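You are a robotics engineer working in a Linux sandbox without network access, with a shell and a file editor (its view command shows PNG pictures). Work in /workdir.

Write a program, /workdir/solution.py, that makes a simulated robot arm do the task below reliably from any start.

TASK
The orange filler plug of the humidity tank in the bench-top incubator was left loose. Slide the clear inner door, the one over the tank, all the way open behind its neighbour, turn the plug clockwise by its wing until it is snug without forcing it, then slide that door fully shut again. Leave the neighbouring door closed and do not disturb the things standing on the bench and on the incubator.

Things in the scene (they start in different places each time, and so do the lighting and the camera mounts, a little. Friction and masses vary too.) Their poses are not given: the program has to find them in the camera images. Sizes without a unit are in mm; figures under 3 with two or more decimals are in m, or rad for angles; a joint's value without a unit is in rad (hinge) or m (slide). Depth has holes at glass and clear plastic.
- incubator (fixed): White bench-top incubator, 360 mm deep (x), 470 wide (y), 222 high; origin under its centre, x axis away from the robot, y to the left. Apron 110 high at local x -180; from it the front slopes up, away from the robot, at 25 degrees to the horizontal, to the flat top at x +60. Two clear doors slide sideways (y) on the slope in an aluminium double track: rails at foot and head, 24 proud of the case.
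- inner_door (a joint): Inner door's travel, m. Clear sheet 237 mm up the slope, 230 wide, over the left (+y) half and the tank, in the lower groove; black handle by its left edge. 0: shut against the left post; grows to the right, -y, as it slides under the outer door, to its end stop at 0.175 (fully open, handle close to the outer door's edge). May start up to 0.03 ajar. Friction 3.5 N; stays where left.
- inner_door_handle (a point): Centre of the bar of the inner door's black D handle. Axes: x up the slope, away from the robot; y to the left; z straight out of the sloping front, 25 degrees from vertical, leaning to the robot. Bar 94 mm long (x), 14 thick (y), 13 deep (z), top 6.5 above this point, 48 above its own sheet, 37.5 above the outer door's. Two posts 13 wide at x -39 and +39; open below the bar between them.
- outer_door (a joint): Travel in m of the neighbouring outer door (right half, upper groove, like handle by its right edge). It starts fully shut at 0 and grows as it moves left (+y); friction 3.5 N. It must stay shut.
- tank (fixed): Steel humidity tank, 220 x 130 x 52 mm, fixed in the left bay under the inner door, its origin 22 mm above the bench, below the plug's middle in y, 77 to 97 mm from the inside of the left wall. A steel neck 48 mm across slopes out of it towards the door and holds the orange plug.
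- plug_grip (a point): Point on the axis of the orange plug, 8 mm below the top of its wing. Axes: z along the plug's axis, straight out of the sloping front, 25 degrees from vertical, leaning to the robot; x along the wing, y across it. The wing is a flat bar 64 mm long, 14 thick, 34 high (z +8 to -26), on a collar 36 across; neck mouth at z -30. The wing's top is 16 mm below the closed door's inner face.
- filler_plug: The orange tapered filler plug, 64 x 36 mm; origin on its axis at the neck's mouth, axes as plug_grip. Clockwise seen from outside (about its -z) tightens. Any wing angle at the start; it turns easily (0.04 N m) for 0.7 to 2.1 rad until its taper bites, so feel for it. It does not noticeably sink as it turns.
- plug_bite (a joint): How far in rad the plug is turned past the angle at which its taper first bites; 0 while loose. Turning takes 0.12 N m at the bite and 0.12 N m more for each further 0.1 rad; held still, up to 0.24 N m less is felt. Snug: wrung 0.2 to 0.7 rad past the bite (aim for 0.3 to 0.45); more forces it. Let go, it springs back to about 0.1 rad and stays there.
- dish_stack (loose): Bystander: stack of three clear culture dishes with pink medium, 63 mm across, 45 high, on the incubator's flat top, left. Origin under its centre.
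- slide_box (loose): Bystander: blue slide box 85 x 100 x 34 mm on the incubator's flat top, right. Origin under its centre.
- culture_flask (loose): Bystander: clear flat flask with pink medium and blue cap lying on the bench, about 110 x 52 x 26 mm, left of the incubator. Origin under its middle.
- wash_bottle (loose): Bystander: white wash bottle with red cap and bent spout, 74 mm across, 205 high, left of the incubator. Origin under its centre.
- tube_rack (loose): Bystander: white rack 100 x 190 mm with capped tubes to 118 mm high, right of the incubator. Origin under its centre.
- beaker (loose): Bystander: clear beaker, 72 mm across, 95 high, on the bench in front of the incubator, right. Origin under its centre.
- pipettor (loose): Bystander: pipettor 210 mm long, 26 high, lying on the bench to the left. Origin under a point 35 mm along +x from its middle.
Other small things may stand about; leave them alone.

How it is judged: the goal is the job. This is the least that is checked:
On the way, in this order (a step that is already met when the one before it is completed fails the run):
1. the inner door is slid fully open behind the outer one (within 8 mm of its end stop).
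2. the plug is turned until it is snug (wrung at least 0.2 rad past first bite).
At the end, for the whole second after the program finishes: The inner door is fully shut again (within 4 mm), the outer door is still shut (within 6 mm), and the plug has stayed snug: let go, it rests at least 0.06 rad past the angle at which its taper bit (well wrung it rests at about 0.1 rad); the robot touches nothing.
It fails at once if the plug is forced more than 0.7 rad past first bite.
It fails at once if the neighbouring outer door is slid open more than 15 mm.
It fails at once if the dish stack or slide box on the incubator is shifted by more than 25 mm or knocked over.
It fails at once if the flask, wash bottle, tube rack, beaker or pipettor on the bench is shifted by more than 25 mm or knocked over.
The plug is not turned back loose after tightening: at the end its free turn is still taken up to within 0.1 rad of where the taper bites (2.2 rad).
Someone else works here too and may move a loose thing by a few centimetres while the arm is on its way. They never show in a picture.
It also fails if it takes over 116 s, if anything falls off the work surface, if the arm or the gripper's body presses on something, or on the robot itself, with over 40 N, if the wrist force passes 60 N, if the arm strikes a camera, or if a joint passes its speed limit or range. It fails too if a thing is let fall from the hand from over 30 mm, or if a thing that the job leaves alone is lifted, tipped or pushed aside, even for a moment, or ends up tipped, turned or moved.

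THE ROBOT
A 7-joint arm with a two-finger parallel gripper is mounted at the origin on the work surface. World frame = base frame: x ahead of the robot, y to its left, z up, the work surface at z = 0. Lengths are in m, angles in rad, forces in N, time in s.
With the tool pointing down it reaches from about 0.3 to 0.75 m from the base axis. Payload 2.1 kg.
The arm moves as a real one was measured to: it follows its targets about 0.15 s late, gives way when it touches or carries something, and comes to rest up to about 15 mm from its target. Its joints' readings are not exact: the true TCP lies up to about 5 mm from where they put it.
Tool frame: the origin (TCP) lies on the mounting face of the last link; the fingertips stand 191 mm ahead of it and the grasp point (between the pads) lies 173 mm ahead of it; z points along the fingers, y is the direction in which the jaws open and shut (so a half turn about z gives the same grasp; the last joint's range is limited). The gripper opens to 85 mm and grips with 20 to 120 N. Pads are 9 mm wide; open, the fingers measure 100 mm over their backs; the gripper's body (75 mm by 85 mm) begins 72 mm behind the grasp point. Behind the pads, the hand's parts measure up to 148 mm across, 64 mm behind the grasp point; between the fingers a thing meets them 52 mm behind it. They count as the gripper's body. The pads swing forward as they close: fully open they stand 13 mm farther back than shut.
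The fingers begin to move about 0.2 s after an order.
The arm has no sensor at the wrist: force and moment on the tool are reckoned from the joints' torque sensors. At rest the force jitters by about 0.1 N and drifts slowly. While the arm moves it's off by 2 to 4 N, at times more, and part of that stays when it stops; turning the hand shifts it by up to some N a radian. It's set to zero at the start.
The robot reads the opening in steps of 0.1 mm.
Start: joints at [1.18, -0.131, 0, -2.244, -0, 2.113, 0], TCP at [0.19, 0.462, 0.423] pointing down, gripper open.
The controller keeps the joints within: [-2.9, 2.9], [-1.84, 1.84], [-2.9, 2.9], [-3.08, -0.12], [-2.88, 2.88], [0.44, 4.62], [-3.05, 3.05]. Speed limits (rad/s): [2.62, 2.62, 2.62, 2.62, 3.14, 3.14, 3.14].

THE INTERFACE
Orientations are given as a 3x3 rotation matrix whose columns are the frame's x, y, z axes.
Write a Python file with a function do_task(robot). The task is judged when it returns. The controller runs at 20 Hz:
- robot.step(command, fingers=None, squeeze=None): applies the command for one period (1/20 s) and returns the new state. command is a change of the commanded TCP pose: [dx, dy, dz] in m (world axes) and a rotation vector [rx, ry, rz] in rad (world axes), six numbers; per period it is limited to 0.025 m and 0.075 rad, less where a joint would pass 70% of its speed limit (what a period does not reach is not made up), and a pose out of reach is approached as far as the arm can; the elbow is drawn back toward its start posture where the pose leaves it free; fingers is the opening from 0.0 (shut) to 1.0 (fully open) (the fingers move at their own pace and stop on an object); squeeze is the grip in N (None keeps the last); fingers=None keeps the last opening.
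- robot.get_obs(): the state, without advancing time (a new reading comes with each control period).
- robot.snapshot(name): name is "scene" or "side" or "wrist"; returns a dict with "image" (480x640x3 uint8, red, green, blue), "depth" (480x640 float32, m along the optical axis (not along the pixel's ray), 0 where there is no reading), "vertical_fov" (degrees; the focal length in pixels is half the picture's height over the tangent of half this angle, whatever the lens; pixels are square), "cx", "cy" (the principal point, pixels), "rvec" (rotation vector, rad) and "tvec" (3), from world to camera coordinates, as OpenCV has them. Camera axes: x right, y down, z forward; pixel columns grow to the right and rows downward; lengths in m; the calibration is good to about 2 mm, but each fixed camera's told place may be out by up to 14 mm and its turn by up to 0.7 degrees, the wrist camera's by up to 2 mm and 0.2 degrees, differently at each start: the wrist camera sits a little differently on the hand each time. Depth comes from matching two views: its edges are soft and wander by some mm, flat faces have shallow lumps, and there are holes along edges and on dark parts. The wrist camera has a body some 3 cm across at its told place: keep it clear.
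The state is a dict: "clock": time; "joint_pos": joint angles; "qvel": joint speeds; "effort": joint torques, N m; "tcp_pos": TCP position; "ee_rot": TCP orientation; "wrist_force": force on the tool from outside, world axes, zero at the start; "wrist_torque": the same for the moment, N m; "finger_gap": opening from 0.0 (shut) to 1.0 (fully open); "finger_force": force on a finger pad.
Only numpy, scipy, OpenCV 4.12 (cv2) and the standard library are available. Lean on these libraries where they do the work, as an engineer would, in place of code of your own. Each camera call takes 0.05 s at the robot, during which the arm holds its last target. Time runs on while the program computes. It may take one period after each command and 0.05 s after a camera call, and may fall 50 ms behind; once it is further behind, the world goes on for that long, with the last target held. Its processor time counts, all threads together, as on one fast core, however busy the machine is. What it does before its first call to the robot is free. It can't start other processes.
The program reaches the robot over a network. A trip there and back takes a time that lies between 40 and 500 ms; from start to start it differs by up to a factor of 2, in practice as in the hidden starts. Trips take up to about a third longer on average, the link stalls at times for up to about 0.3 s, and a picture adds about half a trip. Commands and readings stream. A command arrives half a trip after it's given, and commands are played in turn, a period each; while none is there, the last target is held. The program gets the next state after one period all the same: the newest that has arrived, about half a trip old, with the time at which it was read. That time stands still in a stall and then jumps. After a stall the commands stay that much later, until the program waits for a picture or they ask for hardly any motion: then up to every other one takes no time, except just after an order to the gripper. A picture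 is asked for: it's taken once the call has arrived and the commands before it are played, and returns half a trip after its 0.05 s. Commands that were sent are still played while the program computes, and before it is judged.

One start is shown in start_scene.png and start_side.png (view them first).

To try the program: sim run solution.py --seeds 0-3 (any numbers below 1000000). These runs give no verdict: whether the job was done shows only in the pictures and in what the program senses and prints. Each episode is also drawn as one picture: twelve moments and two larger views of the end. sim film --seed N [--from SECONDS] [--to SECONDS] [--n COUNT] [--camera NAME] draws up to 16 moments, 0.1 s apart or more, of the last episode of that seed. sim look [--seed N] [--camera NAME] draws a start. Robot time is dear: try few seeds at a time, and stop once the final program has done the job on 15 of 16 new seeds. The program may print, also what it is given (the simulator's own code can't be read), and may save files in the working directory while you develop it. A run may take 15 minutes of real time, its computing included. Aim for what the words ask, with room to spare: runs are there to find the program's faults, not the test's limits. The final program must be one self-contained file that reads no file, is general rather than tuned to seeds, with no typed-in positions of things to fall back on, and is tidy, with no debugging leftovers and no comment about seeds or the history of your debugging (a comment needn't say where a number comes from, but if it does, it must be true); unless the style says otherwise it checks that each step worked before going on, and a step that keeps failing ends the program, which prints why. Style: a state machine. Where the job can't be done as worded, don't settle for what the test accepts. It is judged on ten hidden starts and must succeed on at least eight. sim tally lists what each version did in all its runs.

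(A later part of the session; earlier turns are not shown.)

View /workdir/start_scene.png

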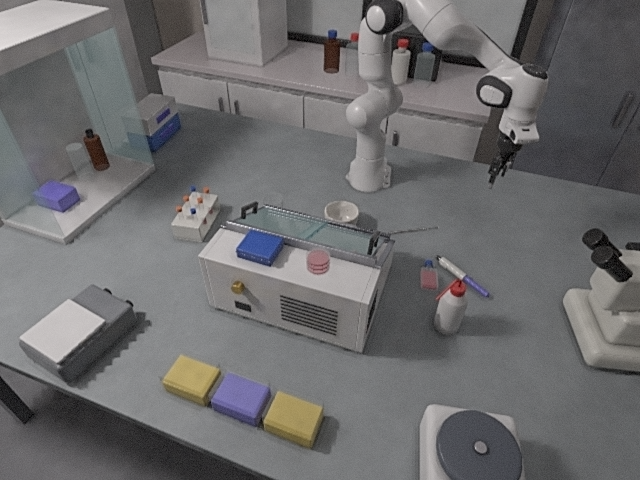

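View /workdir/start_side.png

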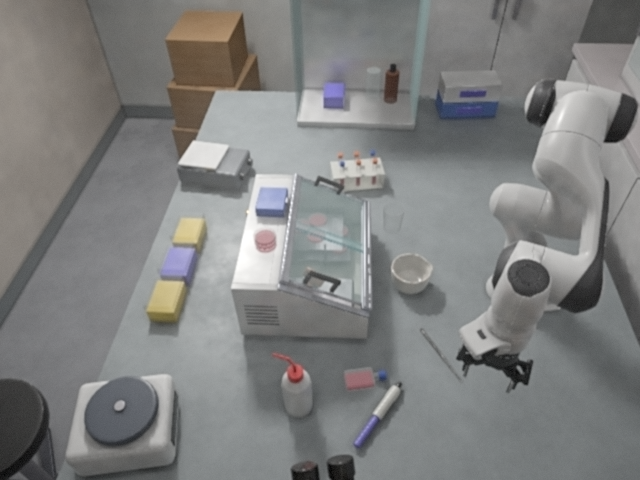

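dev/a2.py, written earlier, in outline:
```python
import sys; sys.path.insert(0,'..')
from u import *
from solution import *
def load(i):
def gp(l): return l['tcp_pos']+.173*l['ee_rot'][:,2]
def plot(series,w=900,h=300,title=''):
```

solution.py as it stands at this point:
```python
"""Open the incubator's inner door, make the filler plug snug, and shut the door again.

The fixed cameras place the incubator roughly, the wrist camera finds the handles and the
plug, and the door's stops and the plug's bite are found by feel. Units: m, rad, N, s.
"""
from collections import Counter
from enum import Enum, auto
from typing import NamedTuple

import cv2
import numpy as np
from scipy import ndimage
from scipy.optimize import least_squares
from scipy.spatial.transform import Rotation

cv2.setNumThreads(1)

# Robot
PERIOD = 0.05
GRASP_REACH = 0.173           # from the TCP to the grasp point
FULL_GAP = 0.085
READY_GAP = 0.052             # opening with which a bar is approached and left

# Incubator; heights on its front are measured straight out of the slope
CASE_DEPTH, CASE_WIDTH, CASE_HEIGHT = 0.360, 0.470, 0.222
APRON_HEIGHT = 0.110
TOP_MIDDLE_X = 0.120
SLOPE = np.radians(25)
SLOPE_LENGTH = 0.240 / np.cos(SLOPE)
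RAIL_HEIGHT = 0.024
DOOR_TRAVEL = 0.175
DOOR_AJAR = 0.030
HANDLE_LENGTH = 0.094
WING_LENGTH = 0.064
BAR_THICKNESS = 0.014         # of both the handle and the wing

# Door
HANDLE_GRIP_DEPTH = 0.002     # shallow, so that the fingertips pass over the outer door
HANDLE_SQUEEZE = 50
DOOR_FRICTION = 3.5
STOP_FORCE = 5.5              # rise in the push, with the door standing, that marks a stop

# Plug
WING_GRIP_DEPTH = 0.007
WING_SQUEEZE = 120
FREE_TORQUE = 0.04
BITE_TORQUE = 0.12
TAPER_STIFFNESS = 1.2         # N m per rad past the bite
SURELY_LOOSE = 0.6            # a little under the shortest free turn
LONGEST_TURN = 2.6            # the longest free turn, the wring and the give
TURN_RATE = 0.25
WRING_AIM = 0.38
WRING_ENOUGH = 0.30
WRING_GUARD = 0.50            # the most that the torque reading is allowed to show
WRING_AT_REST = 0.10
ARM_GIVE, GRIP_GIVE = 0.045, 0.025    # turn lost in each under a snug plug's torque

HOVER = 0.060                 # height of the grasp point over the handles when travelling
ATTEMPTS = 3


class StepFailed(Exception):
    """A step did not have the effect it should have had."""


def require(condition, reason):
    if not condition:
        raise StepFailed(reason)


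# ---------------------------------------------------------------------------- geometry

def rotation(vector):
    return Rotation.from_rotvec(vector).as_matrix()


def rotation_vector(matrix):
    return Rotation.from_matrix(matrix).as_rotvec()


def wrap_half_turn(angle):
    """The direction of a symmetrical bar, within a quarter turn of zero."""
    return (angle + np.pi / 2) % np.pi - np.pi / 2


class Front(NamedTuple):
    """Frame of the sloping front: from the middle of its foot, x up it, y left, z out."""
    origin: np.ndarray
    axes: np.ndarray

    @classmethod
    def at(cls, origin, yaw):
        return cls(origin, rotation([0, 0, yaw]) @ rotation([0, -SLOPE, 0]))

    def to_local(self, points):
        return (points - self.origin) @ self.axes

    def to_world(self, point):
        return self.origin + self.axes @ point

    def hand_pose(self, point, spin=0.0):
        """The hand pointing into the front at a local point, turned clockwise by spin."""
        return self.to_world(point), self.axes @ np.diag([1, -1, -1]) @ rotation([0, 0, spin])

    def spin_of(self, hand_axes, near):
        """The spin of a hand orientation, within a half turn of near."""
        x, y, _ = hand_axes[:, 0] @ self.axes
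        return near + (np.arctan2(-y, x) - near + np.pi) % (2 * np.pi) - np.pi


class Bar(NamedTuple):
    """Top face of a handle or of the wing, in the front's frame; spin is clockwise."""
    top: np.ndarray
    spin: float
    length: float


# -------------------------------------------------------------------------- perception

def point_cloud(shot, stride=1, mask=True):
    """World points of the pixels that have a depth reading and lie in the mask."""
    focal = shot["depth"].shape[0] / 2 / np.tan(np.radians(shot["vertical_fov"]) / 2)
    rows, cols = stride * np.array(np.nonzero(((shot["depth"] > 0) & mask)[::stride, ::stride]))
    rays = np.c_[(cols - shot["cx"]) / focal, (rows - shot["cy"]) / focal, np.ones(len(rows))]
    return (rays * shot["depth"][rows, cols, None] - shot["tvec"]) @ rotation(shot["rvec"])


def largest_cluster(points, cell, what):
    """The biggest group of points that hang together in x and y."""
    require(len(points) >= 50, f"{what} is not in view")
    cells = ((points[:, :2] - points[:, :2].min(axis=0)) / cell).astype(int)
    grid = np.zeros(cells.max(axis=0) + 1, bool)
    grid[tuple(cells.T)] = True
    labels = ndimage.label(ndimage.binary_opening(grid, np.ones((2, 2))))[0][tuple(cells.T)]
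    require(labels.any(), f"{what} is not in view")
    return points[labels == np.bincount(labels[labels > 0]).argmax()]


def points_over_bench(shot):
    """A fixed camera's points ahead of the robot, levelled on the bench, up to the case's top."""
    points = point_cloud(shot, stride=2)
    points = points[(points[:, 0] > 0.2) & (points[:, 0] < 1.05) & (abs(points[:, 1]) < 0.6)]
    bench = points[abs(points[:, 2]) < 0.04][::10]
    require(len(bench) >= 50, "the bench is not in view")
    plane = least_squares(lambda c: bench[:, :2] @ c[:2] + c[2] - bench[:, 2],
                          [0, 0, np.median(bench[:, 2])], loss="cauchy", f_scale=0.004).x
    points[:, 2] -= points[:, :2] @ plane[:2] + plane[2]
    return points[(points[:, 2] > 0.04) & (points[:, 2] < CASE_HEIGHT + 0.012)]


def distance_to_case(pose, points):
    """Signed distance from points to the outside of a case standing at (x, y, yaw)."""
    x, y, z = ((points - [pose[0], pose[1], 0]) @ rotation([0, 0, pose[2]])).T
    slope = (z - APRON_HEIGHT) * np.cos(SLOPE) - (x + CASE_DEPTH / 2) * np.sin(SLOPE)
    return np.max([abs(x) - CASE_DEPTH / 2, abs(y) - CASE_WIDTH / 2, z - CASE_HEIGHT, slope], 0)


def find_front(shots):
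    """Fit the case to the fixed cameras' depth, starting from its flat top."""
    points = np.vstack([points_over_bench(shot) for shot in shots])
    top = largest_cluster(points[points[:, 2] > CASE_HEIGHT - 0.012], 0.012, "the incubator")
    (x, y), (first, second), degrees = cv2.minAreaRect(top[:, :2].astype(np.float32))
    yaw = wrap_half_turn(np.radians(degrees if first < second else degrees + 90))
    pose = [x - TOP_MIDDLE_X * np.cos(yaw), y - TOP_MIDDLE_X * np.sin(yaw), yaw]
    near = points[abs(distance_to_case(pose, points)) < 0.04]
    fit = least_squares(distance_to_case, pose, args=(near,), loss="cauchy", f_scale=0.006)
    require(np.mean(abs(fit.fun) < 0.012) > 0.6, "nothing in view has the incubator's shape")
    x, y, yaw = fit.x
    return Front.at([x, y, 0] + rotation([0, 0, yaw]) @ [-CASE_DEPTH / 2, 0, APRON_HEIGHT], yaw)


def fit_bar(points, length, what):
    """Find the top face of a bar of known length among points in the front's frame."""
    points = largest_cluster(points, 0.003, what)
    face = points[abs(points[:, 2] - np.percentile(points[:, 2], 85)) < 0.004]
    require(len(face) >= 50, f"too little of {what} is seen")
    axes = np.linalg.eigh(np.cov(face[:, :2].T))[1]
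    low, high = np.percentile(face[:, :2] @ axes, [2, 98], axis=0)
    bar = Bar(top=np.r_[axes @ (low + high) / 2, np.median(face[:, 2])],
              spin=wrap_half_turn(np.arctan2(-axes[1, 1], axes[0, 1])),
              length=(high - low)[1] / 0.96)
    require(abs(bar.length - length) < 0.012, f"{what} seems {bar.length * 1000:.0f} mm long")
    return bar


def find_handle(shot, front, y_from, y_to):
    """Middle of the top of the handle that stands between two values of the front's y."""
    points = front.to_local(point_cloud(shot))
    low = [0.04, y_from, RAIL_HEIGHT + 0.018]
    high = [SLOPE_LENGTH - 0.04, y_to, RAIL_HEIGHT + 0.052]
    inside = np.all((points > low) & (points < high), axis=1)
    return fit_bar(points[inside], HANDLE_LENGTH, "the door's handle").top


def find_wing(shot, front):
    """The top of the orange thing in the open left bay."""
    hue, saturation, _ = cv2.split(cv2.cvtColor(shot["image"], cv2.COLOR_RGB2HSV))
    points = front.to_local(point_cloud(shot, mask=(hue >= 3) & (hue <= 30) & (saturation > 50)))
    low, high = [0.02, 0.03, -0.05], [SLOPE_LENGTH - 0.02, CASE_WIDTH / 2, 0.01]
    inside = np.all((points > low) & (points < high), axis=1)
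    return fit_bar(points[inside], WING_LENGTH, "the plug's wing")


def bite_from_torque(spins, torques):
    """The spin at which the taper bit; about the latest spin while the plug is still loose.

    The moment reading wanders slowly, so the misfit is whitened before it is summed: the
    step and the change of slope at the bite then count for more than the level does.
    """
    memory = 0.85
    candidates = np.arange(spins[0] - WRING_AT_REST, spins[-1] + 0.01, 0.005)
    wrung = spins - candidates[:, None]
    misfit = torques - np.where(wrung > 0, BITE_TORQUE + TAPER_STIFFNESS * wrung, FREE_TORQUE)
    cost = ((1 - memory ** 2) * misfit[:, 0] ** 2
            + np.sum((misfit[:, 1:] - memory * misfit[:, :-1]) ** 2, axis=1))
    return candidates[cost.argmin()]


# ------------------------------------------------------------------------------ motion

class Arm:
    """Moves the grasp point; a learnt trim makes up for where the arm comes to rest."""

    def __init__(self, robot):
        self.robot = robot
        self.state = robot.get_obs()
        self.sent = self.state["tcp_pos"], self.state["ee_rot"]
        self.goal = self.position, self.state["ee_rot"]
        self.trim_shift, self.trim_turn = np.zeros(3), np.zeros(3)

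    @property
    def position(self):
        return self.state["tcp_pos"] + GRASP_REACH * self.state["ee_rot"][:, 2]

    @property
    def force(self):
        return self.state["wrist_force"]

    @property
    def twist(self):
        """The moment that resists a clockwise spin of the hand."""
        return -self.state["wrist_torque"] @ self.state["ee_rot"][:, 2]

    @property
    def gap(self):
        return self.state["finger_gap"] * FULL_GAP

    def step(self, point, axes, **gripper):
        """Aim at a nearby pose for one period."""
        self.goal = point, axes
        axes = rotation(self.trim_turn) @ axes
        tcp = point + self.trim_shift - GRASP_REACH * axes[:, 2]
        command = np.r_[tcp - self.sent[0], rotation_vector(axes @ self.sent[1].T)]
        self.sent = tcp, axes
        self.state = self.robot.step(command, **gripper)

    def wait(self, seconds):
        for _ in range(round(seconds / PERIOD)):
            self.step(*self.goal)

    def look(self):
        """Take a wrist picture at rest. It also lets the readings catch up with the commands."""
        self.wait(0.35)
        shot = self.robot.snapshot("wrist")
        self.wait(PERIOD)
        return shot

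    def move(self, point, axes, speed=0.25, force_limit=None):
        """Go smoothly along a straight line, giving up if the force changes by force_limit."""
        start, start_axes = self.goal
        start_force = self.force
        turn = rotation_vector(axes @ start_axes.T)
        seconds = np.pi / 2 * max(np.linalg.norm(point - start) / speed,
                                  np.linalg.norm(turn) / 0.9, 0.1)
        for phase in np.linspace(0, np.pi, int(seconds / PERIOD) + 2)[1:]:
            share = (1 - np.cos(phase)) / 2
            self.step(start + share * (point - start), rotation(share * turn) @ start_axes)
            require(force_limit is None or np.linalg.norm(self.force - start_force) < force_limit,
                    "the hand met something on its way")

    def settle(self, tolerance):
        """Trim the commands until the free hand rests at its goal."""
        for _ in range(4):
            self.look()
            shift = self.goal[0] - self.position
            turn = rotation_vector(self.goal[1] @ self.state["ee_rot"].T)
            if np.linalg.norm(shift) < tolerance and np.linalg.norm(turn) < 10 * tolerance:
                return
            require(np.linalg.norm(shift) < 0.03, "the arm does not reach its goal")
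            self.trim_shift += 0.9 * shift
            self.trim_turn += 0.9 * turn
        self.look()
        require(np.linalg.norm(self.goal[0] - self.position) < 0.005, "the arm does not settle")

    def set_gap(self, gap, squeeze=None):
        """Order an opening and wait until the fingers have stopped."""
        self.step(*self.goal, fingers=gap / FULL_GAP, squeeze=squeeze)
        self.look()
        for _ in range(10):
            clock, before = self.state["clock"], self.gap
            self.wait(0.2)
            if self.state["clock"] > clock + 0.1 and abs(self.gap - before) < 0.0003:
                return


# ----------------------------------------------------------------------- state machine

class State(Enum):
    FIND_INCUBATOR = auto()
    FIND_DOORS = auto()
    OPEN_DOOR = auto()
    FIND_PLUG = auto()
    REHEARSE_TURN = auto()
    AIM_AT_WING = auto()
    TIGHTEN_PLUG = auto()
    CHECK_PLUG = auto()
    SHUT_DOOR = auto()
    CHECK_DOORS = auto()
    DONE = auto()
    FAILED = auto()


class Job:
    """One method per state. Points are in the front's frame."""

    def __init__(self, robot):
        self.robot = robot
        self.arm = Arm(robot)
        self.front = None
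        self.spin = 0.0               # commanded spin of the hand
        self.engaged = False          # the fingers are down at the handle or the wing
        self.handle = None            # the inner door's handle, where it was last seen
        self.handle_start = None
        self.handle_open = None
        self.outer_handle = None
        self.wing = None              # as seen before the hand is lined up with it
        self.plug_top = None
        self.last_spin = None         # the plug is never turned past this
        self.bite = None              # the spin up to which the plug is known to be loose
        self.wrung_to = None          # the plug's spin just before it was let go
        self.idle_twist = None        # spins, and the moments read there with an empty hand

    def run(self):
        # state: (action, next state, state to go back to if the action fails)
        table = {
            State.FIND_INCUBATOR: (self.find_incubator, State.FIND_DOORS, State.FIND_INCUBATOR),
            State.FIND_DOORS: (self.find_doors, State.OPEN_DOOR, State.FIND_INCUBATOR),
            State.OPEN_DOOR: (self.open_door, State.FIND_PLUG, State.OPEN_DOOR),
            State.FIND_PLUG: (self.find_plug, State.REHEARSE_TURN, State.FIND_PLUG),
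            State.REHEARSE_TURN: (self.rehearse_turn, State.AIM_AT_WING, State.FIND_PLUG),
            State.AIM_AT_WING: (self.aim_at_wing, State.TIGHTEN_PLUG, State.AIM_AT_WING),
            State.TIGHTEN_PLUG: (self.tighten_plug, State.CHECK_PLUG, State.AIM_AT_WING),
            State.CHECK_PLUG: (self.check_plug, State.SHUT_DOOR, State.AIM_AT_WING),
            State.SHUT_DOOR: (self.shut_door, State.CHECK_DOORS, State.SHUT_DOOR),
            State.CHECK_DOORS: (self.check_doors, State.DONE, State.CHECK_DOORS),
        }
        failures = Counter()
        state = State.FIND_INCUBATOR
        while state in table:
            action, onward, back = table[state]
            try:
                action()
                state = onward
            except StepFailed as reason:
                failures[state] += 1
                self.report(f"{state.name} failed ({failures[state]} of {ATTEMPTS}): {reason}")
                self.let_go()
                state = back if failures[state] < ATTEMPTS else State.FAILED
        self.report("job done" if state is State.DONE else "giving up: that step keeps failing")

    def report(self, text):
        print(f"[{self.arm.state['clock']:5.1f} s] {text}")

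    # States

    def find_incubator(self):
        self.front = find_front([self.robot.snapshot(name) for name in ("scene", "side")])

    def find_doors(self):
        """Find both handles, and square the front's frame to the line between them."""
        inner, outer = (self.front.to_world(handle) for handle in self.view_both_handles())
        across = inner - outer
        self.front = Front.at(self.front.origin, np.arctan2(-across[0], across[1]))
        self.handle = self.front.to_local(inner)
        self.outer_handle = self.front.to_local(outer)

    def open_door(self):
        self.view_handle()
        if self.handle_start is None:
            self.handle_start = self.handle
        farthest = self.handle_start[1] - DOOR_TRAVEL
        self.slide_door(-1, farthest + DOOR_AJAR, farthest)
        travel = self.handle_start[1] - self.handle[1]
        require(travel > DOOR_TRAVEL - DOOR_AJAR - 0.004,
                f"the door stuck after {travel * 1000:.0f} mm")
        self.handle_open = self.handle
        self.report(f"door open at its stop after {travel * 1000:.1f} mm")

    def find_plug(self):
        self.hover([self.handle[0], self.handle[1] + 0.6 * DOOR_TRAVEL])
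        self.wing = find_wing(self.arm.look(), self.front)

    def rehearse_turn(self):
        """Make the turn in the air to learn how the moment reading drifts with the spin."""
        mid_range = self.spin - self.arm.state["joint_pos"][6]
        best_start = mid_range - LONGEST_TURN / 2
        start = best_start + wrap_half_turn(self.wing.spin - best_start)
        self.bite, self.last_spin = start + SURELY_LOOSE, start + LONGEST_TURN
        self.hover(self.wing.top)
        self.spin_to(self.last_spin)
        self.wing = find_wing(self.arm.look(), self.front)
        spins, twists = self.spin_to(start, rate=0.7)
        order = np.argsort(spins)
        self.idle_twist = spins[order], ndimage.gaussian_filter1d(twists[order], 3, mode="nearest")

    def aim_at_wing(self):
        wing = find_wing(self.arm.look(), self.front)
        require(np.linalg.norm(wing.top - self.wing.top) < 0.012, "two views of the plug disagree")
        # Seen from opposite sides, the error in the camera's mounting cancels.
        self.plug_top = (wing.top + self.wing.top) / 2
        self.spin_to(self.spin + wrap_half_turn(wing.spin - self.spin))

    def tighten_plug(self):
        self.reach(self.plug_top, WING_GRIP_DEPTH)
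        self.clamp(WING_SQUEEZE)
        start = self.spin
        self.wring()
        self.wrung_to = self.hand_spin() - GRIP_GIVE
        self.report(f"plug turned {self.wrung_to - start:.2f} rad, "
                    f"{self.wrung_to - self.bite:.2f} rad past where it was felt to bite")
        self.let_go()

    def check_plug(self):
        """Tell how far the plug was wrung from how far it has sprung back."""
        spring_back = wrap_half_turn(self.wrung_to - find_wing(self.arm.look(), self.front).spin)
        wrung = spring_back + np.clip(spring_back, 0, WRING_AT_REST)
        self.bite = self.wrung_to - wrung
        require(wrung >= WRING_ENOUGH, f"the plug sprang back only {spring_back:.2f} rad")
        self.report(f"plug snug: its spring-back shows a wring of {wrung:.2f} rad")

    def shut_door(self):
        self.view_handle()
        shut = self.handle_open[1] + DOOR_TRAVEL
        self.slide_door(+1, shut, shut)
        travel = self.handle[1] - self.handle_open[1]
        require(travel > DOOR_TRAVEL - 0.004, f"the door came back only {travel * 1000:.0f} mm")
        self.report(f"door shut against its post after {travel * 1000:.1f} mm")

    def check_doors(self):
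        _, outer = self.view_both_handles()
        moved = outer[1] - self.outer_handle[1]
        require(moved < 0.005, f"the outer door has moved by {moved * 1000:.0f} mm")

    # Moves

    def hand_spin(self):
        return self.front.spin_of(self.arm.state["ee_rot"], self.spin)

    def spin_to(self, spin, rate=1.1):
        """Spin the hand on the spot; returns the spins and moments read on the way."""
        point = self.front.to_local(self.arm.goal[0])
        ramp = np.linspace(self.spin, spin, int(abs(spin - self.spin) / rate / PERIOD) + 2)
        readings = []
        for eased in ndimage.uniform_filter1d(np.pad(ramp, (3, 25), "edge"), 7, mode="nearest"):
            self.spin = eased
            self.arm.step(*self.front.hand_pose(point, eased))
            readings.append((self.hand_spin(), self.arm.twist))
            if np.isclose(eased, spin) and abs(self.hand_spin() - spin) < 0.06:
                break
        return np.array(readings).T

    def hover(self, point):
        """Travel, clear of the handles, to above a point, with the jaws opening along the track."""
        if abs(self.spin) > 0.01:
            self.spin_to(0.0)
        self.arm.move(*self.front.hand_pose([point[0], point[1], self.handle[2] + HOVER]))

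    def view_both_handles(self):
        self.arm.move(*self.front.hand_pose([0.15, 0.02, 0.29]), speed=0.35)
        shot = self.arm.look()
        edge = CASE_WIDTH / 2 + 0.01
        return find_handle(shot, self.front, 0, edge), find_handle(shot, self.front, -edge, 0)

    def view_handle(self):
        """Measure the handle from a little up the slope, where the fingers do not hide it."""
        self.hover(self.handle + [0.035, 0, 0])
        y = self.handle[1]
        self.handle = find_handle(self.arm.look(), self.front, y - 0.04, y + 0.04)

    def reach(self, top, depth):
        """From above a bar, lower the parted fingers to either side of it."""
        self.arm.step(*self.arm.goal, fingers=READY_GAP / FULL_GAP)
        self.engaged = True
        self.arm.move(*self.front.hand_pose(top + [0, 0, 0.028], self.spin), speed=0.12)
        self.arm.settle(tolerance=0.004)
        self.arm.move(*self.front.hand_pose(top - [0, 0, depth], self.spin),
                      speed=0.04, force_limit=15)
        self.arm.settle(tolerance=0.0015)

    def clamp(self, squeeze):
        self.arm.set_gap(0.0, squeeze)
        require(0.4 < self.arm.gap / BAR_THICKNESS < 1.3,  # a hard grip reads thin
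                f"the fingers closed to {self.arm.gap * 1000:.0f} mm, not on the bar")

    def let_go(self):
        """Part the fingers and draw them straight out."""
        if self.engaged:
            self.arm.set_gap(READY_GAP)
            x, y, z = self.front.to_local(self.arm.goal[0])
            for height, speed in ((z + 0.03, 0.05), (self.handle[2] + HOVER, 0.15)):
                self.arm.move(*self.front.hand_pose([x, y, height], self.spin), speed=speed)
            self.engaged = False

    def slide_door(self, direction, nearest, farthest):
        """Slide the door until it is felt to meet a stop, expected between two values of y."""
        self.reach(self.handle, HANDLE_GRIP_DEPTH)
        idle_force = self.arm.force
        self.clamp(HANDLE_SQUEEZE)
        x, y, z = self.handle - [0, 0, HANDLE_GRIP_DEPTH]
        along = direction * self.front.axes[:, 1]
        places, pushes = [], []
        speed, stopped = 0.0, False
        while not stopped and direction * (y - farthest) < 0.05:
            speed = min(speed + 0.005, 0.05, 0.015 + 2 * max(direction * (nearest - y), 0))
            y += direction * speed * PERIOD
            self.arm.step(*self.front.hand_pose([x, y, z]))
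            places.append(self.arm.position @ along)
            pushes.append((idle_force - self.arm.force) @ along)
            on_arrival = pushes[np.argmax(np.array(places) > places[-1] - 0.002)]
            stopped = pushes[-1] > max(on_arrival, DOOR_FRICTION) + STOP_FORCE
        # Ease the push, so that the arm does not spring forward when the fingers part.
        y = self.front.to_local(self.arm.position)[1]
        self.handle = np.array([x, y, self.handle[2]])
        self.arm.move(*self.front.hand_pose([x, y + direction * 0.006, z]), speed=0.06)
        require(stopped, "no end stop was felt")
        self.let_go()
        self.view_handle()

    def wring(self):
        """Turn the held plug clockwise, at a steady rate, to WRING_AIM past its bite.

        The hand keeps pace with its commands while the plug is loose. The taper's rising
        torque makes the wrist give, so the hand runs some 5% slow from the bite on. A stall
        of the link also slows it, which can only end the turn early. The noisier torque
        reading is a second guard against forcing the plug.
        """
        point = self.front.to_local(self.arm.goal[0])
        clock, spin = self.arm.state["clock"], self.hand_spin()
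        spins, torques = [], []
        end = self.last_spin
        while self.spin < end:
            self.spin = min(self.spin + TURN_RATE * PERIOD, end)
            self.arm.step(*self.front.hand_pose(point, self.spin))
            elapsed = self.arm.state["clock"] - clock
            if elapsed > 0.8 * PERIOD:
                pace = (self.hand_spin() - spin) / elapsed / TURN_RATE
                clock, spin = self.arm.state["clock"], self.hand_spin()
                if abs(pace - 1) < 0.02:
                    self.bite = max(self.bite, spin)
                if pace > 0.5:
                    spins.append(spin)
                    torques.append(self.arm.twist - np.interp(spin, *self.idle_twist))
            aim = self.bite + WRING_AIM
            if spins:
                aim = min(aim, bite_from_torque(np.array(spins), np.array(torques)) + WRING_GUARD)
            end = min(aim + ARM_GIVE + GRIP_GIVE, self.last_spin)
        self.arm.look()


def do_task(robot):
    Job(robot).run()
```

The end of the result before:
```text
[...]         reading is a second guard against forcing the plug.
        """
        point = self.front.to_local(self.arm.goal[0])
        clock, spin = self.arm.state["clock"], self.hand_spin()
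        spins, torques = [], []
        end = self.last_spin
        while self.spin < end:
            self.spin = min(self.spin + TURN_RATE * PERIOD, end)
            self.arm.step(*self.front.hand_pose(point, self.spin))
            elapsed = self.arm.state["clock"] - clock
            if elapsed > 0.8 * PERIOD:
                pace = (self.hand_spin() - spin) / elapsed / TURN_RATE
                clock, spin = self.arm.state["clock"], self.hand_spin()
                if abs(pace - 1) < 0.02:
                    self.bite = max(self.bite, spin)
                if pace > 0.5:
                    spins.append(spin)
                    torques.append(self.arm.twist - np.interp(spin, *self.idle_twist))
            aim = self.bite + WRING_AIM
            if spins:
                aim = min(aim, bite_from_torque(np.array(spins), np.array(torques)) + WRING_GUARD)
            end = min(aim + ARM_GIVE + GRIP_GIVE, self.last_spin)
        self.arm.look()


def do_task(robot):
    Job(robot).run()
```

```bash
cd /workdir/dev; cat > a4.py <<'E'
from a2 import *
for f in sorted(glob.glob('r_*')+glob.glob('old/r_*')):
    d=pickle.load(open(f,'rb')); F=Front(*d['front']); g=lambda t:[s for s in d['shots'] if s['tag'].startswith(t)][-1]
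    a,b,c=g('find_doors'),g('check_doors'),g('open_door/slide_door/view')
    o=find_handle(a,F,-.245,0)[1]; o2=find_handle(b,F,-.245,0)[1]
    print(f,np.array([find_handle(b,F,0,.245)[1]-o2,find_handle(c,F,-.02,.07)[1]-o,o2-o,o])*1000)
E
python3 a4.py
```

View /workdir/pics/film_16_7.png

```text
old/r_16904.pkl [ 398.1569  227.0219    0.554  -214.2863]
old/r_27151.pkl [ 398.9747  228.6481    0.528  -200.158 ]
old/r_42357.pkl [ 398.066   227.9838    1.0359 -205.2417]
old/r_83164.pkl [ 399.6886  229.1922    0.7241 -198.4276]
r_2320.pkl [ 399.5337  227.9088    0.3581 -210.2196]
r_23692.pkl [ 399.7344  228.7805    0.2901 -188.0535]
Traceback (most recent call last):
  File "/workdir/dev/a4.py", line 4, in <module>
    a,b,c=g('find_doors'),g('check_doors'),g('open_door/slide_door/view')
                                           ~^^^^^^^^^^^^^^^^^^^^^^^^^^^^^
  File "/workdir/dev/a4.py", line 3, in <lambda>
    d=pickle.load(open(f,'rb')); F=Front(*d['front']); g=lambda t:[s for s in d['shots'] if s['tag'].startswith(t)][-1]
                                                                  ~~~~~~~~~~~~~~~~~~~~~~~~~~~~~~~~~~~~~~~~~~~~~~~~~^^^^
IndexError: list index out of range
```

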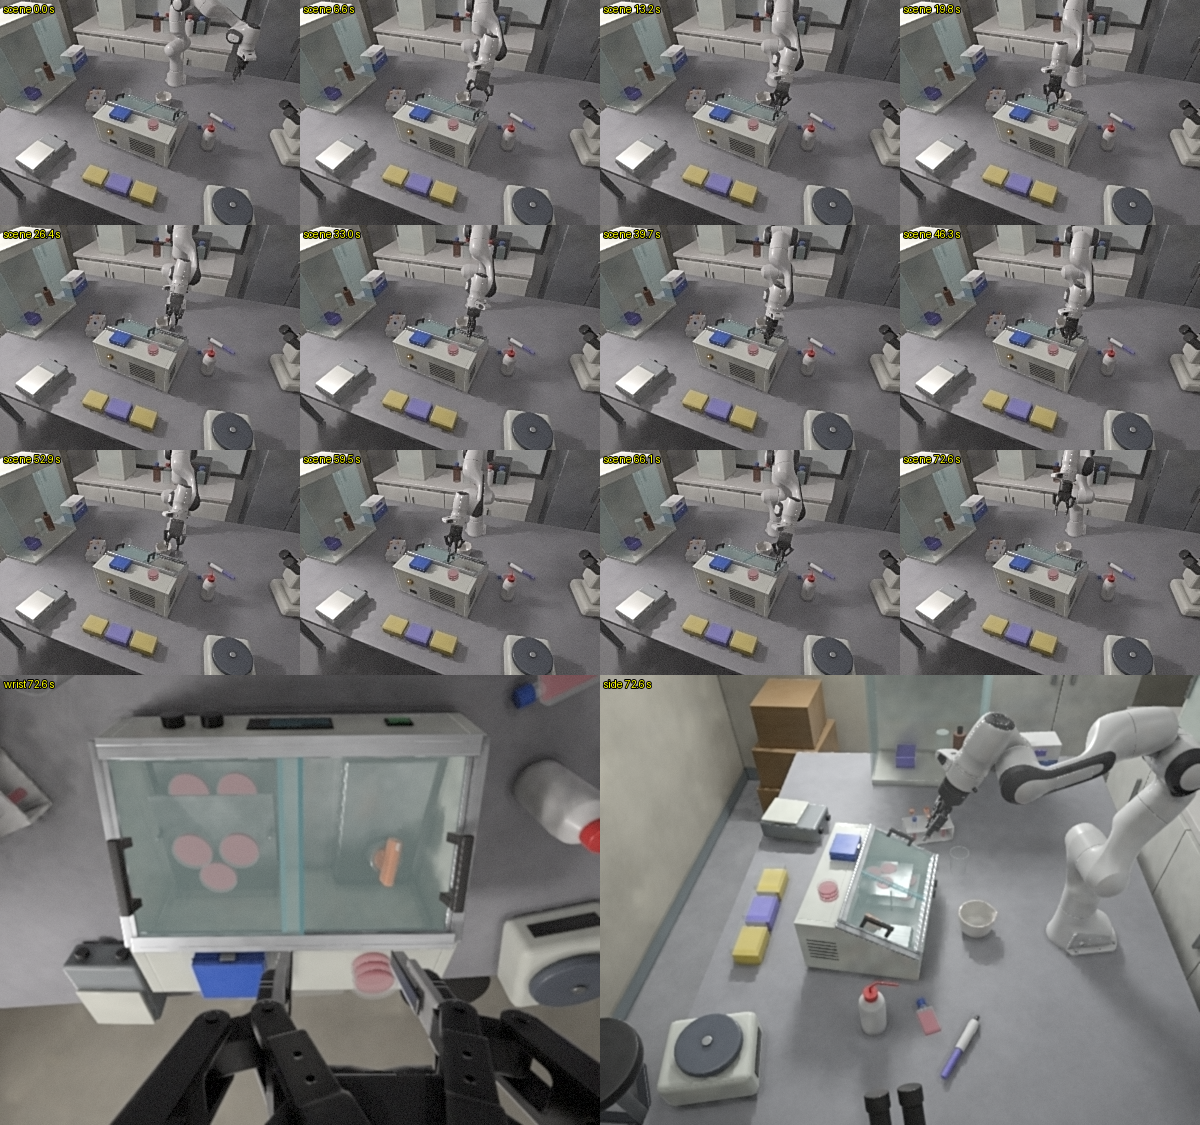

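```bash
cd /workdir; cat dev/edh.py > dev/ed3.py; cat >> dev/ed3.py <<'E'
rep("DOOR_AJAR = 0.030\n","OPEN_HANDLE_SPACING = 0.228   # between the two handles, measured with the door at its stop\n")
rep("        self.handle_start = None\n","")
between("        if self.handle_start is None:","    def find_plug",'''        start = self.handle[1]
        stop = self.outer_handle[1] + OPEN_HANDLE_SPACING
        self.slide_door(-1, stop)
        short = self.handle[1] - stop
        require(short < 0.005, f"the door stands {short * 1000:.0f} mm short of its end stop")
        self.handle_open = self.handle
        self.report(f"door open at its stop after {(start - self.handle[1]) * 1000:.1f} mm")

''')
rep("self.slide_door(+1, shut, shut)","self.slide_door(+1, self.handle_open[1] + DOOR_TRAVEL)")
rep("        shut = self.handle_open[1] + DOOR_TRAVEL\n","")
rep("travel > DOOR_TRAVEL - 0.004","travel > DOOR_TRAVEL - 0.002")
rep("direction, nearest, farthest)","direction, stop_y)")
rep("expected between two values of y.","expected with the handle at stop_y.")
rep("(y - farthest)","(y - stop_y)"); rep("(nearest - y)","(stop_y - y)")
rep("hand_pose([0.15, 0.02, 0.29])","hand_pose(OVERVIEW)")
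rep("ATTEMPTS = 3","OVERVIEW = (0.15, 0.02, 0.29)  # grasp point, in the front's frame, with both handles in view\nATTEMPTS = 3")
open('solution.py','w').write(s)
E
python3 dev/ed3.py && sim run solution.py --seeds 100-107
```

```text
seed 100: ran (76.71 s)
  peaks (forces smoothed over 0.04 s; joint_speed as a share of its limit): {'wrist_N': 15.68, 'joint_speed': 0.34}
  printed:
    [ 24.3 s] door open at its stop after 173.0 mm
    [ 49.0 s] plug turned 1.76 rad, 0.39 rad past where it was felt to bite
    [ 53.2 s] plug snug: its spring-back shows a wring of 0.39 rad
    [ 72.8 s] door shut against its post after 175.8 mm
    [ 75.0 s] job done
seed 101: ran (77.56 s)
  peaks (forces smoothed over 0.04 s; joint_speed as a share of its limit): {'wrist_N': 16.17, 'joint_speed': 0.34}
  printed:
    [ 24.3 s] door open at its stop after 160.2 mm
    [ 48.8 s] plug turned 1.20 rad, 0.37 rad past where it was felt to bite
    [ 53.3 s] plug snug: its spring-back shows a wring of 0.36 rad
    [ 73.6 s] door shut against its post after 176.4 mm
    [ 75.9 s] job done
seed 102: ran (77.19 s)
  peaks (forces smoothed over 0.04 s; joint_speed as a share of its limit): {'wrist_N': 16.5, 'joint_speed': 0.34}
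  printed:
    [ 23.1 s] door open at its stop after 151.0 mm
    [ 50.4 s] plug turned 2.12 rad, 0.39 rad past where it was felt to bite
    [ 54.6 s] plug snug: its spring-back shows a wring of 0.41 rad
    [ 73.3 s] door shut against its post after 176.1 mm
    [ 75.6 s] job done
seed 103: ran (77.73 s)
  peaks (forces smoothed over 0.04 s; joint_speed as a share of its limit): {'wrist_N': 16.11, 'joint_speed': 0.33}
  printed:
    [ 23.3 s] door open at its stop after 171.8 mm
    [ 49.7 s] plug turned 1.55 rad, 0.38 rad past where it was felt to bite
    [ 54.0 s] plug snug: its spring-back shows a wring of 0.38 rad
    [ 74.0 s] door shut against its post after 176.2 mm
    [ 76.2 s] job done
seed 104: ran (73.21 s)
  peaks (forces smoothed over 0.04 s; joint_speed as a share of its limit): {'wrist_N': 15.63, 'joint_speed': 0.34}
  printed:
    [ 23.0 s] door open at its stop after 158.9 mm
    [ 45.2 s] plug turned 1.29 rad, 0.39 rad past where it was felt to bite
    [ 49.4 s] plug snug: its spring-back shows a wring of 0.39 rad
    [ 69.5 s] door shut against its post after 175.8 mm
    [ 71.6 s] job done
seed 105: ran (71.02 s)
  peaks (forces smoothed over 0.04 s; joint_speed as a share of its limit): {'wrist_N': 14.53, 'joint_speed': 0.33}
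  printed:
    [ 21.9 s] door open at its stop after 165.5 mm
    [ 44.5 s] plug turned 1.56 rad, 0.39 rad past where it was felt to bite
    [ 48.3 s] plug snug: its spring-back shows a wring of 0.39 rad
    [ 67.5 s] door shut against its post after 176.3 mm
    [ 69.5 s] job done
seed 106: ran (75.05 s)
  peaks (forces smoothed over 0.04 s; joint_speed as a share of its limit): {'wrist_N': 15.34, 'joint_speed': 0.34}
  printed:
    [ 21.7 s] door open at its stop after 148.8 mm
    [ 48.0 s] plug turned 2.13 rad, 0.38 rad past where it was felt to bite
    [ 52.0 s] plug snug: its spring-back shows a wring of 0.35 rad
    [ 71.5 s] door shut against its post after 176.3 mm
    [ 73.5 s] job done
seed 107: ran (90.96 s)
  peaks (forces smoothed over 0.04 s; joint_speed as a share of its limit): {'wrist_N': 15.41, 'joint_speed': 0.34}
  printed:
    [ 22.6 s] door open at its stop after 145.7 mm
    [ 47.1 s] plug turned 1.12 rad, 0.10 rad past where it was felt to bite
    [ 51.3 s] CHECK_PLUG failed (1 of 3): the plug sprang back only -0.02 rad
    [ 62.6 s] plug turned 0.72 rad, 0.38 rad past where it was felt to bite
    [ 66.7 s] plug snug: its spring-back shows a wring of 0.38 rad
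    [ 87.2 s] door shut against its post after 176.3 mm
    [ 89.4 s] job done
seed 100 drawn, picture: /workdir/pics/film_25_100.png
seed 101 drawn, picture: /workdir/pics/film_25_101.png
seed 102 drawn, picture: /workdir/pics/film_25_102.png
seed 103 drawn, picture: /workdir/pics/film_25_103.png
seed 104 drawn, picture: /workdir/pics/film_25_104.png
seed 105 drawn, picture: /workdir/pics/film_25_105.png
seed 106 drawn, picture: /workdir/pics/film_25_106.png
seed 107 drawn, picture: /workdir/pics/film_25_107.png
8 run
```

```bash
cd /workdir; sim run solution.py --seeds 108-115; sim tally; python3 - <<'E'
import cv2,glob,numpy as np
ims=[]
for s in range(100,116):
    im=cv2.imread(glob.glob(f'pics/film_*_{s}.png')[0])
    c=lambda a:cv2.resize(a[60:190,60:260],(346,225))
    ims.append(np.hstack([c(im[:225,:300]),c(im[450:675,900:]),cv2.resize(im[675:,:600],(300,225),interpolation=3)]))
cv2.imwrite('dev/o.png',np.vstack([np.hstack(ims[i:i+2]) for i in range(0,16,2)]))
E
awk 'length>100' solution.py; for n in $(grep -oE '\b[A-Z][A-Z_]{3,}\b' solution.py|sort|uniq -c|awk '$1<2{print $2}'); do echo once $n; done
```

View /workdir/dev/o.png

```text
seed 108: ran (67.57 s)
  peaks (forces smoothed over 0.04 s; joint_speed as a share of its limit): {'wrist_N': 14.64, 'joint_speed': 0.34}
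  printed:
    [ 20.9 s] door open at its stop after 147.2 mm
    [ 41.2 s] plug turned 1.18 rad, 0.39 rad past where it was felt to bite
    [ 45.1 s] plug snug: its spring-back shows a wring of 0.40 rad
    [ 64.1 s] door shut against its post after 176.2 mm
    [ 66.1 s] job done
seed 109: ran (67.73 s)
  peaks (forces smoothed over 0.04 s; joint_speed as a share of its limit): {'wrist_N': 14.79, 'joint_speed': 0.34}
  printed:
    [ 22.1 s] door open at its stop after 173.1 mm
    [ 43.3 s] plug turned 1.13 rad, 0.38 rad past where it was felt to bite
    [ 47.2 s] plug snug: its spring-back shows a wring of 0.37 rad
    [ 64.2 s] door shut against its post after 176.2 mm
    [ 66.2 s] job done
seed 110: ran (69.72 s)
  peaks (forces smoothed over 0.04 s; joint_speed as a share of its limit): {'wrist_N': 16.6, 'joint_speed': 0.34}
  printed:
    [ 21.6 s] door open at its stop after 165.3 mm
    [ 45.4 s] plug turned 1.71 rad, 0.39 rad past where it was felt to bite
    [ 49.2 s] plug snug: its spring-back shows a wring of 0.39 rad
    [ 66.3 s] door shut against its post after 176.5 mm
    [ 68.2 s] job done
seed 111: ran (67.33 s)
  peaks (forces smoothed over 0.04 s; joint_speed as a share of its limit): {'wrist_N': 14.9, 'joint_speed': 0.34}
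  printed:
    [ 21.4 s] door open at its stop after 156.5 mm
    [ 44.1 s] plug turned 1.58 rad, 0.39 rad past where it was felt to bite
    [ 48.1 s] plug snug: its spring-back shows a wring of 0.38 rad
    [ 63.8 s] door shut against its post after 175.9 mm
    [ 65.8 s] job done
seed 112: ran (74.27 s)
  peaks (forces smoothed over 0.04 s; joint_speed as a share of its limit): {'wrist_N': 16.08, 'joint_speed': 0.34}
  printed:
    [ 23.4 s] door open at its stop after 172.7 mm
    [ 45.8 s] plug turned 1.39 rad, 0.39 rad past where it was felt to bite
    [ 50.0 s] plug snug: its spring-back shows a wring of 0.40 rad
    [ 70.6 s] door shut against its post after 176.2 mm
    [ 72.7 s] job done
seed 113: ran (91.58 s)
  peaks (forces smoothed over 0.04 s; joint_speed as a share of its limit): {'wrist_N': 15.01, 'joint_speed': 0.33}
  printed:
    [ 23.7 s] door open at its stop after 171.9 mm
    [ 50.0 s] plug turned 1.80 rad, 0.29 rad past where it was felt to bite
    [ 54.4 s] CHECK_PLUG failed (1 of 3): the plug sprang back only 0.20 rad
    [ 64.4 s] plug turned 0.28 rad, 0.37 rad past where it was felt to bite
    [ 68.6 s] plug snug: its spring-back shows a wring of 0.37 rad
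    [ 87.7 s] door shut against its post after 176.3 mm
    [ 90.0 s] job done
seed 114: ran (74.19 s)
  peaks (forces smoothed over 0.04 s; joint_speed as a share of its limit): {'wrist_N': 16.75, 'joint_speed': 0.35}
  printed:
    [ 23.0 s] door open at its stop after 175.1 mm
    [ 47.8 s] plug turned 1.38 rad, 0.38 rad past where it was felt to bite
    [ 51.9 s] plug snug: its spring-back shows a wring of 0.35 rad
    [ 70.5 s] door shut against its post after 176.5 mm
    [ 72.6 s] job done
seed 115: ran (76.75 s)
  peaks (forces smoothed over 0.04 s; joint_speed as a share of its limit): {'wrist_N': 14.78, 'joint_speed': 0.34}
  printed:
    [ 22.2 s] door open at its stop after 167.3 mm
    [ 49.1 s] plug turned 1.98 rad, 0.38 rad past where it was felt to bite
    [ 53.2 s] plug snug: its spring-back shows a wring of 0.39 rad
    [ 73.1 s] door shut against its post after 176.4 mm
    [ 75.2 s] job done
seed 108 drawn, picture: /workdir/pics/film_33_108.png
seed 109 drawn, picture: /workdir/pics/film_33_109.png
seed 110 drawn, picture: /workdir/pics/film_33_110.png
seed 111 drawn, picture: /workdir/pics/film_33_111.png
seed 112 drawn, picture: /workdir/pics/film_33_112.png
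seed 113 drawn, picture: /workdir/pics/film_33_113.png
seed 114 drawn, picture: /workdir/pics/film_33_114.png
seed 115 drawn, picture: /workdir/pics/film_33_115.png
8 run
version 1, dev/p0.py: 4 runs, on seeds 0-3; peak wrist force 0 N, highest fall 0 mm, largest shift of a thing to be left alone 0 mm
version 2, dev/p1.py: 2 runs, on seeds 0-1; peak wrist force 2 N, highest fall 0 mm, largest shift of a thing to be left alone 0 mm
version 3, dev/t.py: 2 runs, on seeds 0-1; peak wrist force 17 N, highest fall 0 mm, largest shift of a thing to be left alone 0 mm
version 4, dev/t.py: 4 runs, on seeds 2-5; peak wrist force 18 N, highest fall 0 mm, largest shift of a thing to be left alone 0 mm
version 5, dev/t.py: 4 runs, on seeds 5-8; peak wrist force 16 N, highest fall 0 mm, largest shift of a thing to be left alone 0 mm
version 6, dev/t2.py: 1 runs, on seeds 9; peak wrist force 15 N, highest fall 0 mm, largest shift of a thing to be left alone 0 mm
version 7, solution.py as it stands: 16 runs, on seeds 100-115; peak wrist force 17 N, highest fall 0 mm, largest shift of a thing to be left alone 0 mm
```

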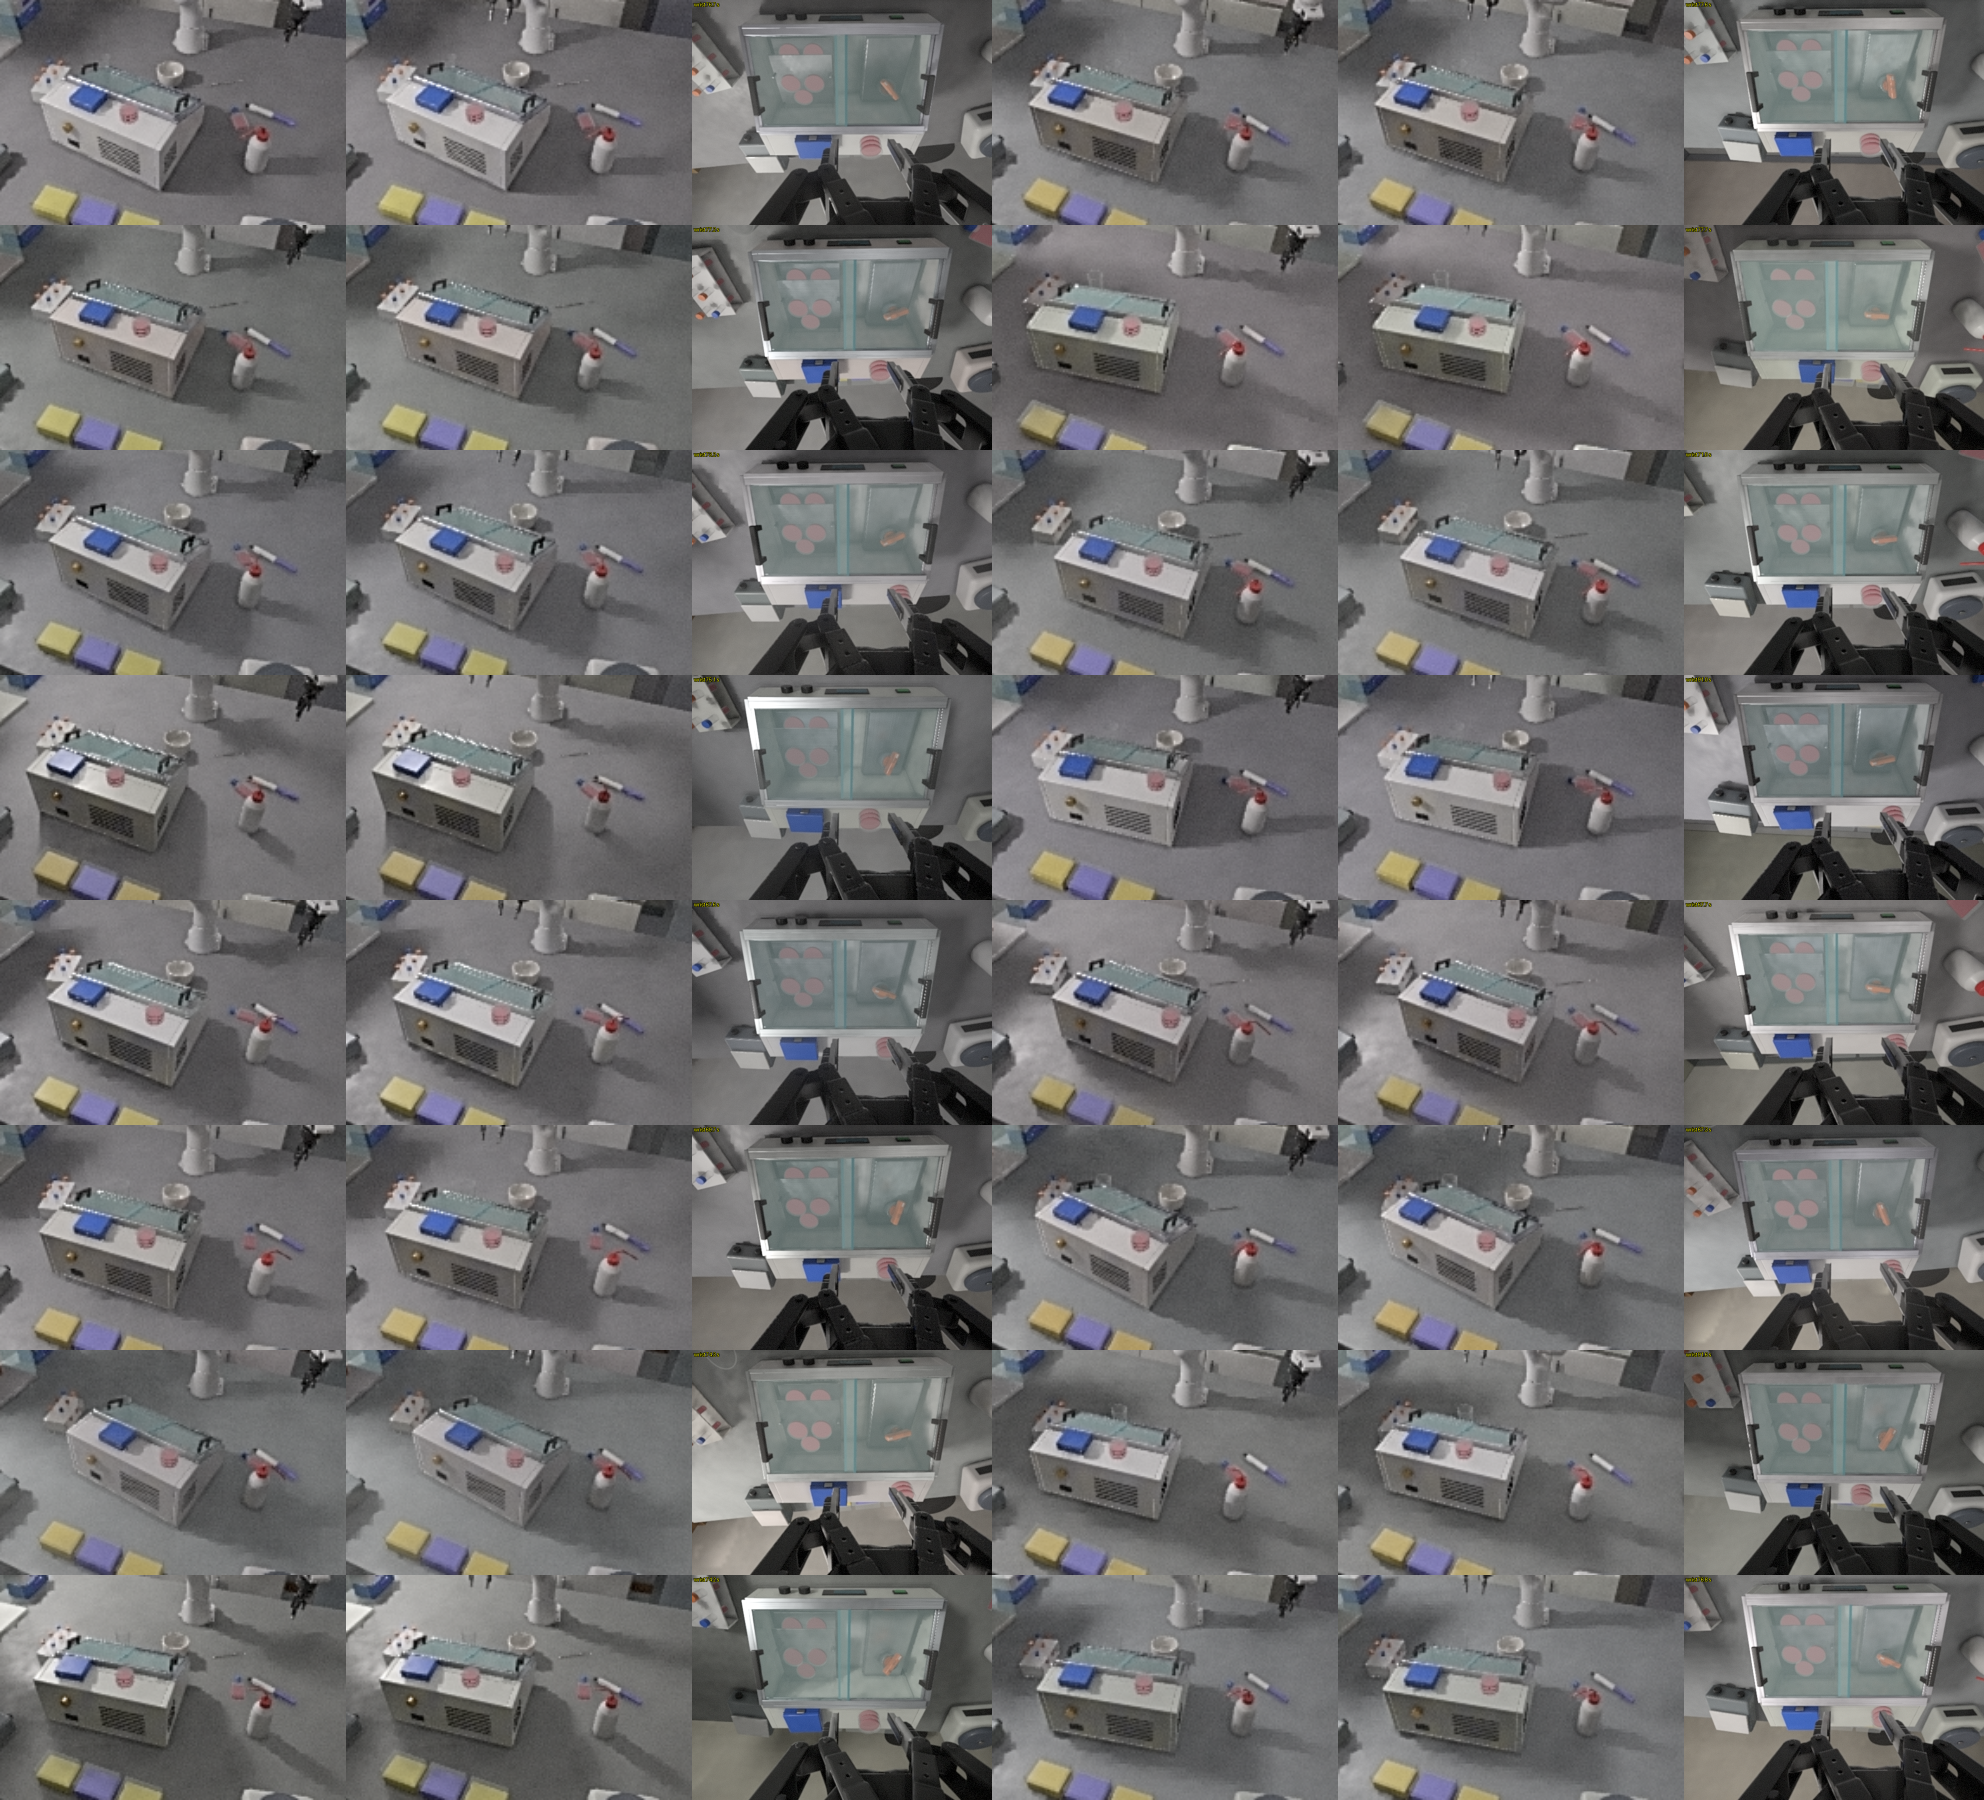

